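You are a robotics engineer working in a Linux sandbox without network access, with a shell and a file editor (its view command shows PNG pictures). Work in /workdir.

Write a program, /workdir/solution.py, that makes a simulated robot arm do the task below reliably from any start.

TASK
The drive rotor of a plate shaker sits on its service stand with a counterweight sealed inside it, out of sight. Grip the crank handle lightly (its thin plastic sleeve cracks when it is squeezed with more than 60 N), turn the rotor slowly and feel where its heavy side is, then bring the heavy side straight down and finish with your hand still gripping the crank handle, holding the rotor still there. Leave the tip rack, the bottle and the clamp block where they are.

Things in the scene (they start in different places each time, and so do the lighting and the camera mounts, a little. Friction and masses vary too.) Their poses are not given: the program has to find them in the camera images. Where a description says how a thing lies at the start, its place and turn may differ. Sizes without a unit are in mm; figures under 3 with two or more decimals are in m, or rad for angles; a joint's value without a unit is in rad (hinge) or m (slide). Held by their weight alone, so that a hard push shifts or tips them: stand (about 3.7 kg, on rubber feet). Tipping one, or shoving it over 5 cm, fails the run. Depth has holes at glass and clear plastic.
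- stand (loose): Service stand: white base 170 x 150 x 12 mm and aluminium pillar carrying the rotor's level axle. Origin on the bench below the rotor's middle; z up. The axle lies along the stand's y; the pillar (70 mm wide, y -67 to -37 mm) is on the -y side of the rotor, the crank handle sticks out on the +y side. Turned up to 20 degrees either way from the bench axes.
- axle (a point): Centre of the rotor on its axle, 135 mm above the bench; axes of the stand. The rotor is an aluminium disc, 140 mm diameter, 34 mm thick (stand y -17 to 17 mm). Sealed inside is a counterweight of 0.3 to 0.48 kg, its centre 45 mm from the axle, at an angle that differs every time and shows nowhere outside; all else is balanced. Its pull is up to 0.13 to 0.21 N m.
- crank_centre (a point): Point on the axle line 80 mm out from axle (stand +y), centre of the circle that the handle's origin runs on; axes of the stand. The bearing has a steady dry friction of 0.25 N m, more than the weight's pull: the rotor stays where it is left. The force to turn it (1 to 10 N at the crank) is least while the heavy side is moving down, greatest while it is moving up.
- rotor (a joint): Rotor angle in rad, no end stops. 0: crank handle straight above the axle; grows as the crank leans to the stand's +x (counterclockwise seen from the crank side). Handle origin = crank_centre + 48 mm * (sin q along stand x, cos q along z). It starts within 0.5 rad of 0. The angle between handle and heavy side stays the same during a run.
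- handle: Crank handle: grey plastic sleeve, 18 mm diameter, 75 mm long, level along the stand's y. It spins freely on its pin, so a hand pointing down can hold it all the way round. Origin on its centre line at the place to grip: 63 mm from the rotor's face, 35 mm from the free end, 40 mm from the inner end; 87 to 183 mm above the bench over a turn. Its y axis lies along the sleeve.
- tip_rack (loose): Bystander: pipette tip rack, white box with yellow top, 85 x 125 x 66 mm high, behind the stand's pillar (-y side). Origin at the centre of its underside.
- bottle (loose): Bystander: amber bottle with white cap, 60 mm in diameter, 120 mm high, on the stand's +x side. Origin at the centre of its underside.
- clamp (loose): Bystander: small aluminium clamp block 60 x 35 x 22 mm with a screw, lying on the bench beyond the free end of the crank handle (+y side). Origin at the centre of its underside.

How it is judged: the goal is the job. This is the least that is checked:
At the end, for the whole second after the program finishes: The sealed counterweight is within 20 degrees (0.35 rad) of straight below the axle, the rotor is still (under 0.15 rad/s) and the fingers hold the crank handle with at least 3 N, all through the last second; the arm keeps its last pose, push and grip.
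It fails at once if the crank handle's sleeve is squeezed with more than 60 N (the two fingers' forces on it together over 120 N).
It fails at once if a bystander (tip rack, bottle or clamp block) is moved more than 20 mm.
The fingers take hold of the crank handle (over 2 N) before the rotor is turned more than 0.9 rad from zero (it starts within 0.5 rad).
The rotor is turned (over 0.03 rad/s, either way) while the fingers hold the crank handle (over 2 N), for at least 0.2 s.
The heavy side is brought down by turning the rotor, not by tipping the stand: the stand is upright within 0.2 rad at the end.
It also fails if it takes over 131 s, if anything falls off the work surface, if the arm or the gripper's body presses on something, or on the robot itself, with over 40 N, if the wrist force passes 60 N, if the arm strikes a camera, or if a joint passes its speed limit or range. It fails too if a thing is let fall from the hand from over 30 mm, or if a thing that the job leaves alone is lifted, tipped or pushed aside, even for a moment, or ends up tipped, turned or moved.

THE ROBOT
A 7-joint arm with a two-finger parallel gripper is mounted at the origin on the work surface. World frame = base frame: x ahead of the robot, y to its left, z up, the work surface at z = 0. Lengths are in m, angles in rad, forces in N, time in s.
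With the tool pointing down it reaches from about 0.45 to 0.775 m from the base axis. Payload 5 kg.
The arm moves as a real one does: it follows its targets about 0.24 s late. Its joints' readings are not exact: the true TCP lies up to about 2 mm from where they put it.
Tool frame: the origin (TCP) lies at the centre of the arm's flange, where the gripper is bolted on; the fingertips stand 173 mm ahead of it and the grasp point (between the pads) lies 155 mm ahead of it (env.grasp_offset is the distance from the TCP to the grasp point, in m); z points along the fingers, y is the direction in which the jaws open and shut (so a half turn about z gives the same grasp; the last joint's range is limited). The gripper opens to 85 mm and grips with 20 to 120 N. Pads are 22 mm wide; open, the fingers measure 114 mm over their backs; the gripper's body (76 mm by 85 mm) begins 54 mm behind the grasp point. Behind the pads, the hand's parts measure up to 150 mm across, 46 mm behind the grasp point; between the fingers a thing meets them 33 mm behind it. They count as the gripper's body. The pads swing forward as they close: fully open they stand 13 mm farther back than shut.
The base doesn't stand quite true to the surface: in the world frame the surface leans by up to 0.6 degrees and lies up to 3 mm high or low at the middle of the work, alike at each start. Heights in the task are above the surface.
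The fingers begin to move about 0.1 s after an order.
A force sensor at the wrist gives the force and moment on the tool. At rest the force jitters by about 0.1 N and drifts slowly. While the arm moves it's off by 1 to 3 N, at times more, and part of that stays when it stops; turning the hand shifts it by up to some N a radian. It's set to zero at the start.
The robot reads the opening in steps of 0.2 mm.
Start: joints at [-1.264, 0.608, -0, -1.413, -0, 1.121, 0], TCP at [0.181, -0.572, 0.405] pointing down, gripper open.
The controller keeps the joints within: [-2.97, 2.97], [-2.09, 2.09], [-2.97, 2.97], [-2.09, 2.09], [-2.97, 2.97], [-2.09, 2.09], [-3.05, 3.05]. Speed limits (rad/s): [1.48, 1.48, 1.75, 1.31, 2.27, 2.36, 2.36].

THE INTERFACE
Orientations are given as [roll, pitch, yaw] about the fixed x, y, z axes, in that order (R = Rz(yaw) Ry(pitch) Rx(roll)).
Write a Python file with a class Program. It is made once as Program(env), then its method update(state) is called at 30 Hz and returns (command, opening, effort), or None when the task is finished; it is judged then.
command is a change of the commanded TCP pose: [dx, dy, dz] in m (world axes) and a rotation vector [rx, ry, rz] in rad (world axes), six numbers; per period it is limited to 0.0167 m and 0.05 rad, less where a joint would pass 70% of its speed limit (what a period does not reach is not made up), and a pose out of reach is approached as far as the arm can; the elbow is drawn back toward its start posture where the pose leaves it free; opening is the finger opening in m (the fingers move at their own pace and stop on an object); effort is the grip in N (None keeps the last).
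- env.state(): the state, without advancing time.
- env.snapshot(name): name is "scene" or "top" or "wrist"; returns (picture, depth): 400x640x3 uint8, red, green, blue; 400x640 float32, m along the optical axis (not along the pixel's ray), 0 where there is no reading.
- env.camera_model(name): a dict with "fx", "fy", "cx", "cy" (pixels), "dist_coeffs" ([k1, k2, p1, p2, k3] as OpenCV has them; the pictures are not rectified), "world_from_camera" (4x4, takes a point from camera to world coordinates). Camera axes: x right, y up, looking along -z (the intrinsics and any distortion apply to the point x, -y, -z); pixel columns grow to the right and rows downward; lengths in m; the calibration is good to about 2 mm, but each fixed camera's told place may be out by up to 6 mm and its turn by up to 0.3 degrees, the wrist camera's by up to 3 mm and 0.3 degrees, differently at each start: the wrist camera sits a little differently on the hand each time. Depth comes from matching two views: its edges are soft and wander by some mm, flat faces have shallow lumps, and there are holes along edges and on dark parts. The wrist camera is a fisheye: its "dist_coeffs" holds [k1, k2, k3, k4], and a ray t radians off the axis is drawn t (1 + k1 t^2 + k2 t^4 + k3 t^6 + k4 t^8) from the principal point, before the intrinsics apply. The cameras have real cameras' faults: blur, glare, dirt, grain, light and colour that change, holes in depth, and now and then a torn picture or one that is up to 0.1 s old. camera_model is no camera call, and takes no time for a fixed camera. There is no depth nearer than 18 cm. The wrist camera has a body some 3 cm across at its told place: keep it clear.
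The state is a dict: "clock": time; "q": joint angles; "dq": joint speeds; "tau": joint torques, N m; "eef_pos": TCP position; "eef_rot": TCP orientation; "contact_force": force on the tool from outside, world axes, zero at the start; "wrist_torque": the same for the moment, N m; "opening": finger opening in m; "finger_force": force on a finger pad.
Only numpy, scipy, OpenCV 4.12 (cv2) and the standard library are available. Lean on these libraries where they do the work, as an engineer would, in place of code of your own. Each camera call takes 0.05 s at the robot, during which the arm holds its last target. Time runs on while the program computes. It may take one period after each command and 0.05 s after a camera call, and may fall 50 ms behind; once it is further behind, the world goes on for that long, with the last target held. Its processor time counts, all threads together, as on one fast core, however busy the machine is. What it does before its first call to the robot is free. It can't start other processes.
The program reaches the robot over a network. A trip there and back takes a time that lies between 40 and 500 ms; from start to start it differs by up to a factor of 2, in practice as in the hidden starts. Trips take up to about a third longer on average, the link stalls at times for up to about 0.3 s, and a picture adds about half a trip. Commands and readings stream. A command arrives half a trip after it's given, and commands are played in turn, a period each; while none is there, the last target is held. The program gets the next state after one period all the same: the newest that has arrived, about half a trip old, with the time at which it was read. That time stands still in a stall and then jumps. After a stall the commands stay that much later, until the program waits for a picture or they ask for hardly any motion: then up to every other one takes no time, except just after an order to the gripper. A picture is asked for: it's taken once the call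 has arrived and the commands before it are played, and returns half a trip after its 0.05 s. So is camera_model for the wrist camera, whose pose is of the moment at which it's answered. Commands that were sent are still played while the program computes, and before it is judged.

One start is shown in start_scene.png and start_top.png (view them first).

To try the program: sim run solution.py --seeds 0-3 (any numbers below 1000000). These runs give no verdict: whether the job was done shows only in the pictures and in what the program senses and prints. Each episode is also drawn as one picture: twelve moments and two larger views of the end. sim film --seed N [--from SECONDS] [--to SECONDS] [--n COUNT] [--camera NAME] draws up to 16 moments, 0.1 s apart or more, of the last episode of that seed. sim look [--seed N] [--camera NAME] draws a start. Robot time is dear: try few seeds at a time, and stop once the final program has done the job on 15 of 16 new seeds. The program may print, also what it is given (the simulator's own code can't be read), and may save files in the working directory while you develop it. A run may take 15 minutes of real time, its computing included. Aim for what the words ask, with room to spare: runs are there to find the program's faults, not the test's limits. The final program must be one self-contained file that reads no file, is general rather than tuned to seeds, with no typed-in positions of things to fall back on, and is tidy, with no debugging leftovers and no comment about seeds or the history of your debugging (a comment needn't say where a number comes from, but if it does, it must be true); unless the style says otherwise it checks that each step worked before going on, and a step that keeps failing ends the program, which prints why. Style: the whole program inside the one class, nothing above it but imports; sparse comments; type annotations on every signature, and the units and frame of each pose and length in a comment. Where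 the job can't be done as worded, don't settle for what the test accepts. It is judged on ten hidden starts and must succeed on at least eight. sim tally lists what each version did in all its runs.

View /workdir/start_scene.png

View /workdir/start_top.png

```bash
cd /workdir; ls -la; sim --help; sim run --help; sim look --help; sim film --help; nproc; python3 -c "import matplotlib; print('mpl')"
```

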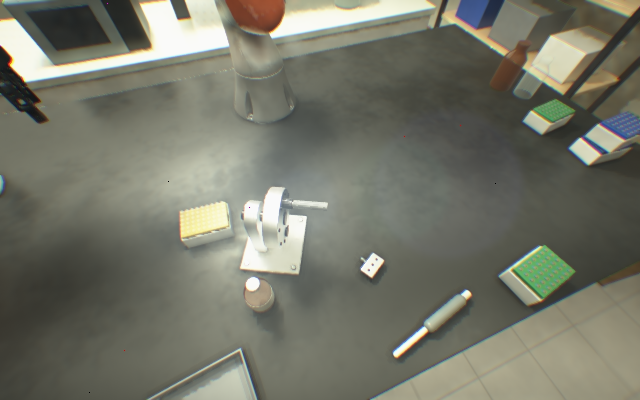

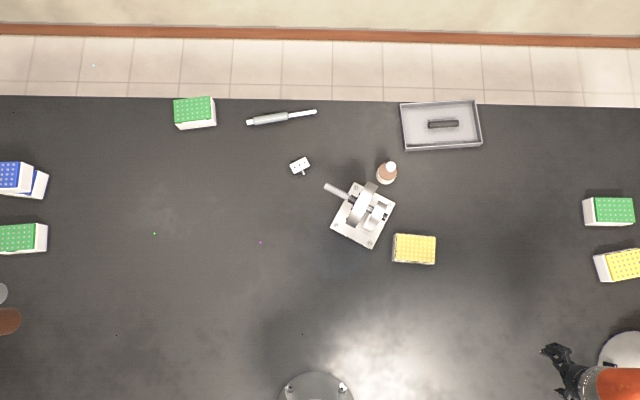

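```text
total 556
drwxr-xr-x  3 agent agent   4096 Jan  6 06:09 .
drwxr-xr-x 23 root  root    4096 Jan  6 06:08 ..
drwxr-xr-x  2 agent agent   4096 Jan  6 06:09 pics
-rw-r--r--  1 agent agent 243136 Jan  1  1970 start_scene.png
-rw-r--r--  1 agent agent 308000 Jan  1  1970 start_top.png
usage: sim [-h] {run,look,film,tally} ...

positional arguments:
  {run,look,film,tally}

options:
  -h, --help            show this help message and exit
usage: sim run [-h] [--seeds SEEDS] [--film] program

positional arguments:
  program

options:
  -h, --help     show this help message and exit
  --seeds SEEDS
  --film
usage: sim look [-h] [--seed SEED] [--camera CAMERA]

options:
  -h, --help       show this help message and exit
  --seed SEED
  --camera CAMERA
usage: sim film [-h] [--seed SEED] [--from START] [--to STOP] [--n N]
                [--camera CAMERA]

options:
  -h, --help       show this help message and exit
  --seed SEED
  --from START
  --to STOP
  --n N
  --camera CAMERA
4
Traceback (most recent call last):
  File "<string>", line 1, in <module>
    import matplotlib; print('mpl')
    ^^^^^^^^^^^^^^^^^
ModuleNotFoundError: No module named 'matplotlib'
```

```bash
cd /workdir; mkdir -p data; cat > probe.py <<'E'
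import numpy as np, pickle, time, os
class Program:
    def __init__(s, env):
        s.env=env; s.g=s.run()
    def update(s, st):
        s.st=st
        return next(s.g,None)
    def run(s):
        e=s.env; d={}
        print(s.st, e.grasp_offset, [a for a in dir(e) if a[0]!='_'])
        for n in ['scene','top','wrist']:
            d[n]=(e.snapshot(n),e.camera_model(n)); print(n,d[n][1], e.state()['clock'])
        d['st']=e.state()
        pickle.dump(d,open('/workdir/data/p%d.pkl'%len(os.listdir('/workdir/data')),'wb'))
        yield np.zeros(6),0.085,20
E
sim run probe.py --seeds 0-3; ls data pics
```

```text
seed 0: ran (3.81 s)
  peaks (forces smoothed over 0.04 s; joint_speed as a share of its limit): {'wrist_N': 0.03, 'joint_speed': 0.0}
  printed:
    {'clock': 0.0, 'q': array([-1.26400545e+00,  6.07797016e-01,  1.06249177e-05, -1.41319749e+00,
           -5.20411125e-08,  1.12058556e+00,  1.04818411e-05]), 'dq': array([-0.00171988, -0.00033479, -0.00097587,  0.0002058 ,  0.00066663,
            0.0019943 ,  0.00034162]), 'tau': array([ 2.56855403e-02, -5.79696483e+01, -4.30531562e-01,  2.39535026e+01,
           -6.44143878e-01, -1.78187825e-03,  6.07056250e-02]), 'eef_pos': array([ 0.18120265, -0.5719748 ,  0.40472379]), 'eef_rot': array([-3.14158663e+00, -1.25884624e-05, -1.26400718e+00]), 'contact_force': array([0., 0., 0.]), 'wrist_torque': array([-0.00330733, -0.0021393 , -0.00497474]), 'finger_force': 0.0, 'opening': 0.085505} 0.1547 ['IKError', 'camera_model', 'grasp_offset', 'snapshot', 'state']
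    scene {'fx': 273.99999999999994, 'fy': 273.99999999999994, 'cx': 319.5, 'cy': 199.5, 'dist_coeffs': array([-0.0076,  0.0103,  0.    ,  0.    ,  0.    ]), 'world_from_camera': array([[ 0.45559346, -0.74958194,  0.48016821,  0.92567944],
           [ 0.89017503,  0.38072015, -0.250281  , -0.17105559],
           [ 0.00479641,  0.54146014,  0.84071274,  0.70453166],
           [ 0.        ,  0.        ,  0.        ,  1.        ]])} 0.4583
    top {'fx': 391.97, 'fy': 391.51, 'cx': 324.31, 'cy': 203.04, 'dist_coeffs': array([-5.293e-02,  5.821e-02,  7.000e-05,  2.400e-04, -1.911e-02]), 'world_from_camera': array([[-7.28808935e-03,  9.81800451e-01, -1.89775546e-01,
             3.86674558e-01],
           [-9.99972425e-01, -7.42622428e-03, -1.67669720e-05,
            -1.04057650e-02],
           [-1.42577759e-03,  1.89770190e-01,  9.81827501e-01,
             1.24617946e+00],
           [ 0.00000000e+00,  0.00000000e+00,  0.00000000e+00,
             1.00000000e+00]])} 1.0667
    wrist {'fx': 247.03200000000004, 'fy': 247.12800000000004, 'cx': 319.044, 'cy': 201.42800000000003, 'dist_coeffs': array([-0.02242,  0.00425, -0.00316,  0.00027]), 'world_from_camera': array([[-9.53262334e-01,  2.90768143e-01,  8.21267919e-02,
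             1.90101169e-01],
           [-3.02143127e-01, -9.16763613e-01, -2.61254681e-01,
            -6.42941847e-01],
           [-6.73684215e-04, -2.73858293e-01,  9.61769817e-01,
             3.73866226e-01],
           [ 0.00000000e+00,  0.00000000e+00,  0.00000000e+00,
             1.00000000e+00]])} 2.0833
seed 1: ran (3.35 s)
  peaks (forces smoothed over 0.04 s; joint_speed as a share of its limit): {'wrist_N': 0.03, 'joint_speed': 0.0}
  printed:
    {'clock': 0.0, 'q': array([-1.26399870e+00,  6.07803197e-01,  1.22014397e-06, -1.41320420e+00,
            1.85298846e-06,  1.12060340e+00, -2.84769480e-06]), 'dq': array([-0.00149949,  0.00022494,  0.00189965,  0.00150966,  0.00085582,
            0.00085026,  0.00077342]), 'tau': array([ 3.45432840e-02, -5.79037383e+01, -3.98846210e-01,  2.40319612e+01,
           -5.85432064e-01,  2.35321890e-02,  5.96736513e-02]), 'eef_pos': array([ 0.18120132, -0.57197104,  0.40471766]), 'eef_rot': array([-3.14159029e+00,  1.81421269e-05, -1.26399566e+00]), 'contact_force': array([0., 0., 0.]), 'wrist_torque': array([ 0.00490913, -0.01123185,  0.00332306]), 'finger_force': 0.0, 'opening': 0.085505} 0.1547 ['IKError', 'camera_model', 'grasp_offset', 'snapshot', 'state']
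    scene {'fx': 273.99999999999994, 'fy': 273.99999999999994, 'cx': 319.5, 'cy': 199.5, 'dist_coeffs': array([-0.0076,  0.0103,  0.    ,  0.    ,  0.    ]), 'world_from_camera': array([[ 0.51163917, -0.7012499 ,  0.49646142,  0.92837338],
           [ 0.85916104,  0.41203138, -0.30343443, -0.19234892],
           [ 0.00822568,  0.58178925,  0.81329798,  0.66608303],
           [ 0.        ,  0.        ,  0.        ,  1.        ]])} 0.3417
    top {'fx': 391.97, 'fy': 391.51, 'cx': 324.31, 'cy': 203.04, 'dist_coeffs': array([-5.293e-02,  5.821e-02,  7.000e-05,  2.400e-04, -1.911e-02]), 'world_from_camera': array([[-4.17411941e-02,  9.79348338e-01, -1.97824429e-01,
             3.69223176e-01],
           [-9.99052688e-01, -4.33500889e-02, -3.80734247e-03,
             1.00632431e-04],
           [-1.23044211e-02,  1.97478104e-01,  9.80230075e-01,
             1.26731716e+00],
           [ 0.00000000e+00,  0.00000000e+00,  0.00000000e+00,
             1.00000000e+00]])} 0.875
    wrist {'fx': 247.03200000000004, 'fy': 247.12800000000004, 'cx': 319.044, 'cy': 201.42800000000003, 'dist_coeffs': array([-0.02242,  0.00425, -0.00316,  0.00027]), 'world_from_camera': array([[-9.53262383e-01,  2.90767993e-01,  8.21267490e-02,
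             1.90101161e-01],
           [-3.02142971e-01, -9.16763654e-01, -2.61254717e-01,
            -6.42941820e-01],
           [-6.73691228e-04, -2.73858314e-01,  9.61769811e-01,
             3.73864690e-01],
           [ 0.00000000e+00,  0.00000000e+00,  0.00000000e+00,
             1.00000000e+00]])} 1.7
seed 2: ran (3.58 s)
  peaks (forces smoothed over 0.04 s; joint_speed as a share of its limit): {'wrist_N': 0.03, 'joint_speed': 0.0}
  printed:
    {'clock': 0.0, 'q': array([-1.26398963e+00,  6.07803427e-01,  5.55745809e-06, -1.41319812e+00,
           -5.48406156e-06,  1.12060881e+00,  1.64661826e-06]), 'dq': array([ 7.26835695e-04,  8.26291216e-04,  1.17558085e-03, -8.92983064e-04,
            6.69766148e-04,  8.12235796e-05,  3.07521145e-04]), 'tau': array([ 2.44964982e-02, -5.79642362e+01, -4.97353954e-01,  2.39527837e+01,
           -6.26087123e-01,  2.69134133e-03, -1.05864875e-02]), 'eef_pos': array([ 0.181208  , -0.57197013,  0.40471972]), 'eef_rot': array([ 3.14159089e+00,  1.76994482e-05, -1.26398432e+00]), 'contact_force': array([0., 0., 0.]), 'wrist_torque': array([ 0.00123635,  0.0064501 , -0.00351297]), 'finger_force': 0.0, 'opening': 0.085505} 0.1547 ['IKError', 'camera_model', 'grasp_offset', 'snapshot', 'state']
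    scene {'fx': 273.99999999999994, 'fy': 273.99999999999994, 'cx': 319.5, 'cy': 199.5, 'dist_coeffs': array([-0.0076,  0.0103,  0.    ,  0.    ,  0.    ]), 'world_from_camera': array([[ 0.42743236, -0.75648921,  0.49500066,  0.94495087],
           [ 0.90400156,  0.36315862, -0.22560362, -0.16485401],
           [-0.00909705,  0.54391165,  0.83909318,  0.69027033],
           [ 0.        ,  0.        ,  0.        ,  1.        ]])} 0.3833
    top {'fx': 391.97, 'fy': 391.51, 'cx': 324.31, 'cy': 203.04, 'dist_coeffs': array([-5.293e-02,  5.821e-02,  7.000e-05,  2.400e-04, -1.911e-02]), 'world_from_camera': array([[ 0.01441177,  0.9810303 , -0.19331802,  0.38066635],
           [-0.99958927,  0.01892516,  0.02152053,  0.01703926],
           [ 0.02477086,  0.19292847,  0.9809001 ,  1.27265008],
           [ 0.        ,  0.        ,  0.        ,  1.        ]])} 0.9333
    wrist {'fx': 247.03200000000004, 'fy': 247.12800000000004, 'cx': 319.044, 'cy': 201.42800000000003, 'dist_coeffs': array([-0.02242,  0.00425, -0.00316,  0.00027]), 'world_from_camera': array([[-9.53262400e-01,  2.90767959e-01,  8.21266766e-02,
             1.90104381e-01],
           [-3.02142918e-01, -9.16763667e-01, -2.61254734e-01,
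            -6.42942817e-01],
           [-6.73752443e-04, -2.73858308e-01,  9.61769813e-01,
             3.73861727e-01],
           [ 0.00000000e+00,  0.00000000e+00,  0.00000000e+00,
             1.00000000e+00]])} 1.8667
seed 3: ran (3.06 s)
  peaks (forces smoothed over 0.04 s; joint_speed as a share of its limit): {'wrist_N': 0.03, 'joint_speed': 0.0}
  printed:
    {'clock': 0.0, 'q': array([-1.26399617e+00,  6.07802214e-01, -1.17817010e-06, -1.41319888e+00,
            1.09293751e-05,  1.12059984e+00,  3.77311794e-06]), 'dq': array([-5.98932907e-05,  1.12375181e-03, -2.50797197e-05, -5.42063298e-04,
           -6.04344717e-05, -1.21083110e-03,  1.10972826e-04]), 'tau': array([ 9.14123534e-02, -5.79360904e+01, -4.62943057e-01,  2.38925912e+01,
           -6.27800664e-01,  4.09471737e-02,  7.34293553e-02]), 'eef_pos': array([ 0.18120329, -0.57197251,  0.40472017]), 'eef_rot': array([-3.14158349e+00,  8.28881392e-06, -1.26400566e+00]), 'contact_force': array([0., 0., 0.]), 'wrist_torque': array([-0.00326724, -0.00454205, -0.00694558]), 'finger_force': 0.0, 'opening': 0.085505} 0.1547 ['IKError', 'camera_model', 'grasp_offset', 'snapshot', 'state']
    scene {'fx': 273.99999999999994, 'fy': 273.99999999999994, 'cx': 319.5, 'cy': 199.5, 'dist_coeffs': array([-0.0076,  0.0103,  0.    ,  0.    ,  0.    ]), 'world_from_camera': array([[ 0.45435267, -0.7433238 ,  0.49095151,  0.94417794],
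           [ 0.89081853,  0.38063711, -0.24810834, -0.18029866],
           [-0.00244953,  0.55007738,  0.8351101 ,  0.6914988 ],
           [ 0.        ,  0.        ,  0.        ,  1.        ]])} 0.3
    top {'fx': 391.97, 'fy': 391.51, 'cx': 324.31, 'cy': 203.04, 'dist_coeffs': array([-5.293e-02,  5.821e-02,  7.000e-05,  2.400e-04, -1.911e-02]), 'world_from_camera': array([[ 2.30914988e-02,  9.86288540e-01, -1.63406543e-01,
             3.93698316e-01],
           [-9.99687218e-01,  2.12096142e-02, -1.32520810e-02,
             2.38284726e-04],
           [-9.60458586e-03,  1.63661443e-01,  9.86469809e-01,
             1.27347400e+00],
           [ 0.00000000e+00,  0.00000000e+00,  0.00000000e+00,
             1.00000000e+00]])} 0.7417
    wrist {'fx': 247.03200000000004, 'fy': 247.12800000000004, 'cx': 319.044, 'cy': 201.42800000000003, 'dist_coeffs': array([-0.02242,  0.00425, -0.00316,  0.00027]), 'world_from_camera': array([[-9.53262309e-01,  2.90768214e-01,  8.21268322e-02,
             1.90102345e-01],
           [-3.02143206e-01, -9.16763591e-01, -2.61254666e-01,
            -6.42942261e-01],
           [-6.73663256e-04, -2.73858291e-01,  9.61769818e-01,
             3.73865441e-01],
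           [ 0.00000000e+00,  0.00000000e+00,  0.00000000e+00,
             1.00000000e+00]])} 1.4583
seed 0 drawn, picture: /workdir/pics/film_4_0.png
seed 1 drawn, picture: /workdir/pics/film_4_1.png
seed 2 drawn, picture: /workdir/pics/film_4_2.png
seed 3 drawn, picture: /workdir/pics/film_4_3.png
4 run
data:
p0.pkl
p1.pkl
p2.pkl
p3.pkl

pics:
film_4_0.png
film_4_1.png
film_4_2.png
film_4_3.png
```

```bash
cd /workdir; cat > viz.py <<'E'
import numpy as np, cv2, pickle
def rays(m,fish):
    u,v=np.meshgrid(np.arange(640.),np.arange(400.))
    K=np.array([[m['fx'],0,m['cx']],[0,m['fy'],m['cy']],[0,0,1]])
    p=np.stack([u,v],-1).reshape(-1,1,2)
    n=(cv2.fisheye.undistortPoints if fish else cv2.undistortPoints)(p,K,np.array(m['dist_coeffs'])).reshape(400,640,2)
    return np.dstack([n[...,0],-n[...,1],-np.ones((400,640))])
def cloud(d,m,fish=False):
    T=m['world_from_camera']; return (rays(m,fish)*d[...,None])@T[:3,:3].T+T[:3,3]
def hm(P,d):
    c=cv2.applyColorMap(np.clip((P[...,2]+.02)/.24*255,0,255).astype(np.uint8),cv2.COLORMAP_TURBO); c[d==0]=0; return c
if __name__=='__main__':
  rows=[]
  for i in range(4):
    D=pickle.load(open(f'data/p{i}.pkl','rb')); r=[]
    for n,(x,y) in [('scene',(190,140)),('top',(250,110))]:
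        (im,d),m=D[n]; P=cloud(d,m)
        for a in (im[...,::-1],hm(P,d)): r.append(cv2.resize(a[y:y+180,x:x+200],None,fx=2,fy=2,interpolation=cv2.INTER_NEAREST))
    rows.append(np.hstack(r))
  cv2.imwrite('v.png',np.vstack(rows))
E
python3 viz.py
```

View /workdir/v.png

View /workdir/pics/film_4_0.png

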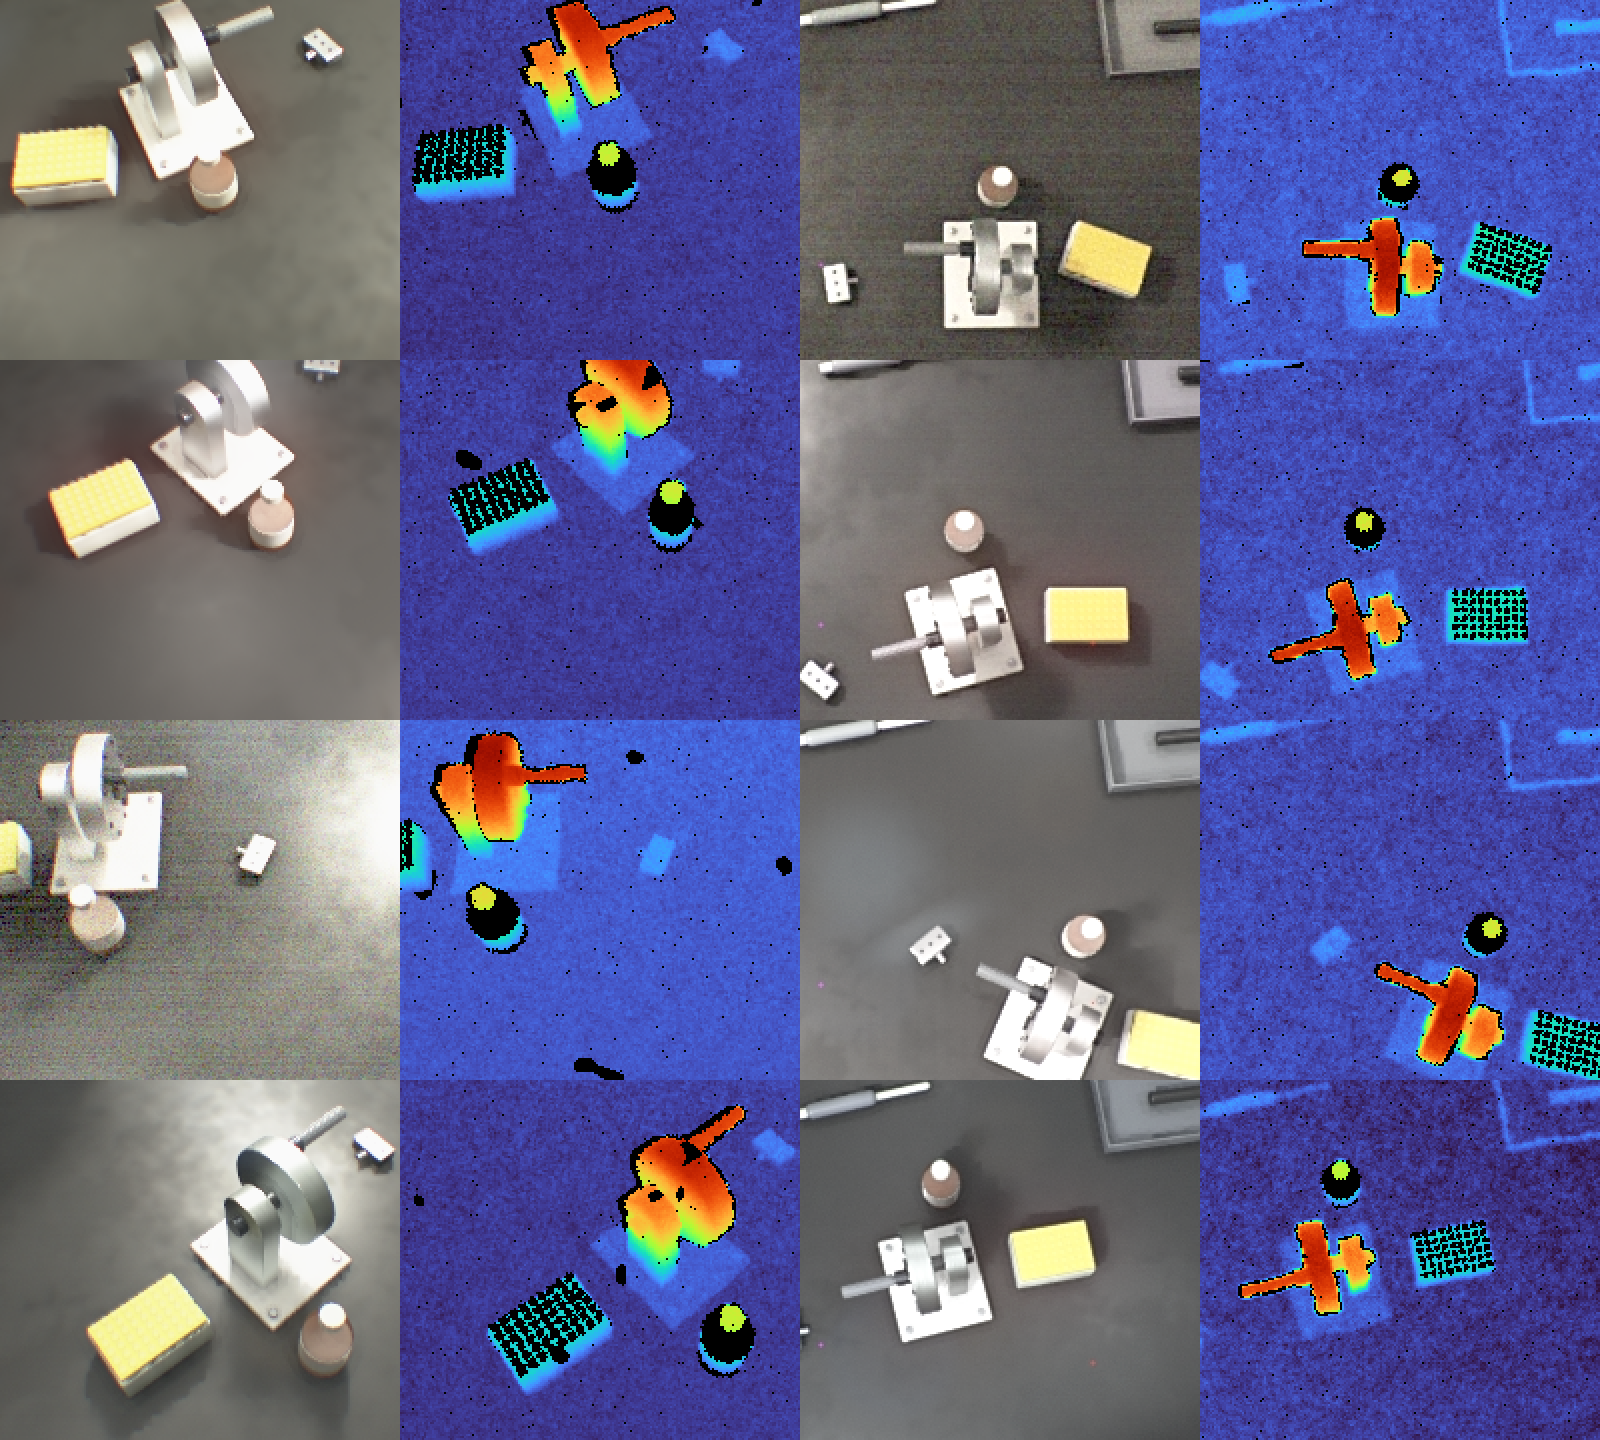

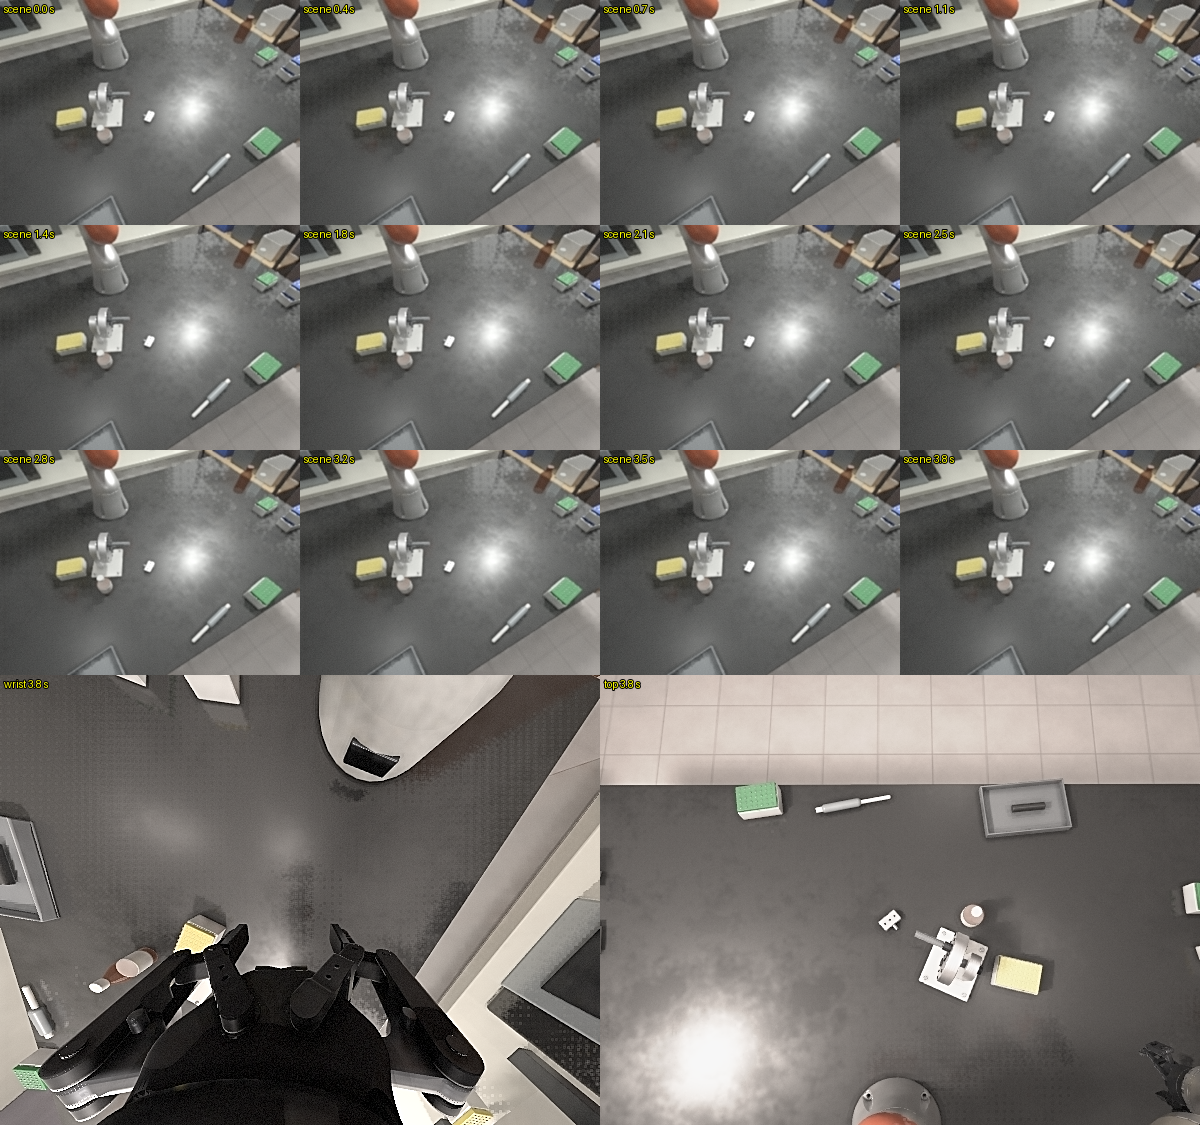

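```bash
cd /workdir; cat > fit0.py <<'E'
from viz import *
from scipy.optimize import least_squares
import time
def sdf(p,P):
    x,y,z,yaw,q=p; c,s=np.cos(yaw),np.sin(yaw); d=P-[x,y,z]
    u,v,w=c*d[:,0]+s*d[:,1],-s*d[:,0]+c*d[:,1],d[:,2]
    def cyl(r,lo,hi):
        a=np.abs(v-(lo+hi)/2)-(hi-lo)/2
        return np.hypot(np.maximum(r,0),np.maximum(a,0))+np.minimum(np.maximum(r,a),0)
    return np.stack([cyl(np.hypot(u,w)-.07,-.017,.017),cyl(np.hypot(u-.048*np.sin(q),w-.048*np.cos(q))-.009,.017,.115),cyl(np.hypot(u,np.maximum(w,0))-.035,-.067,-.037)])
if __name__=='__main__':
  for i in range(4):
    D=pickle.load(open(f'data/p{i}.pkl','rb'))
    for n in ['top','scene']:
        (im,d),m=D[n]; P=cloud(d,m)
        r=np.hypot(P[...,0],P[...,1])
        M=(d>0)&(P[...,2]>.15)&(P[...,2]<.225)&(r>.35)&(r<.9)
        k,L,S,C=cv2.connectedComponentsWithStats(cv2.dilate(M.astype(np.uint8),np.ones((5,5))))
        for j in range(1,k):
            Q=P[(L==j)&M]
            if len(Q)<100: continue
            c=np.median(Q,0); t=time.time()
            f=min((least_squares(lambda p:sdf(p,Q).min(0),[c[0],c[1],.135,y,0],loss='soft_l1',f_scale=.002,x_scale=[1,1,1,20,20]) for y in (-.25,.25)),key=lambda f:f.cost)
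            print(i,n,len(Q),f.x.round(4),np.mean(abs(f.fun)<.005).round(2),round(time.time()-t,2))
E
python3 fit0.py
```

```text
0 top 1020 [ 0.4875 -0.0606  0.137   0.0081  0.4418] 0.94 0.06
0 scene 1716 [-0.5208 -0.6127  0.1957  0.4786  1.7264] 0.26 0.16
0 scene 876 [ 0.4793 -0.0587  0.1289  0.0213  0.4642] 0.98 0.02
0 scene 181 [ 0.4753 -0.1137  0.0934  0.38    0.    ] 0.97 0.02
1 top 960 [ 0.4604  0.0102  0.1343  0.3126 -0.1612] 0.94 0.02
1 scene 2160 [-0.5232 -0.5867  0.1944  0.5044  1.6556] 0.2 0.28
1 scene 1022 [0.4599 0.0147 0.1298 0.2939 6.081 ] 0.98 0.02
2 top 1063 [ 0.4442 -0.1477  0.1327 -0.42    0.3437] 0.93 0.02
2 scene 189 [-0.5946 -0.3899  0.1765 -0.0337  0.    ] 0.77 0.02
2 scene 1944 [-0.5237 -0.6028  0.1895  0.4842  1.6416] 0.26 0.07
2 scene 1374 [ 0.4386 -0.1504  0.1398 -0.414   0.4006] 0.96 0.03
3 top 683 [ 0.6     0.0496  0.1282  0.1794 -0.364 ] 0.95 0.02
3 top 155 [ 0.6115 -0.0022  0.0896 -0.1555 -0.1967] 0.95 0.03
3 scene 1716 [-0.5306 -0.5053  0.1983  0.638   1.6183] 0.28 0.08
3 scene 1375 [ 0.6043  0.0391  0.1289  0.2222 -0.3229] 0.99 0.02
```

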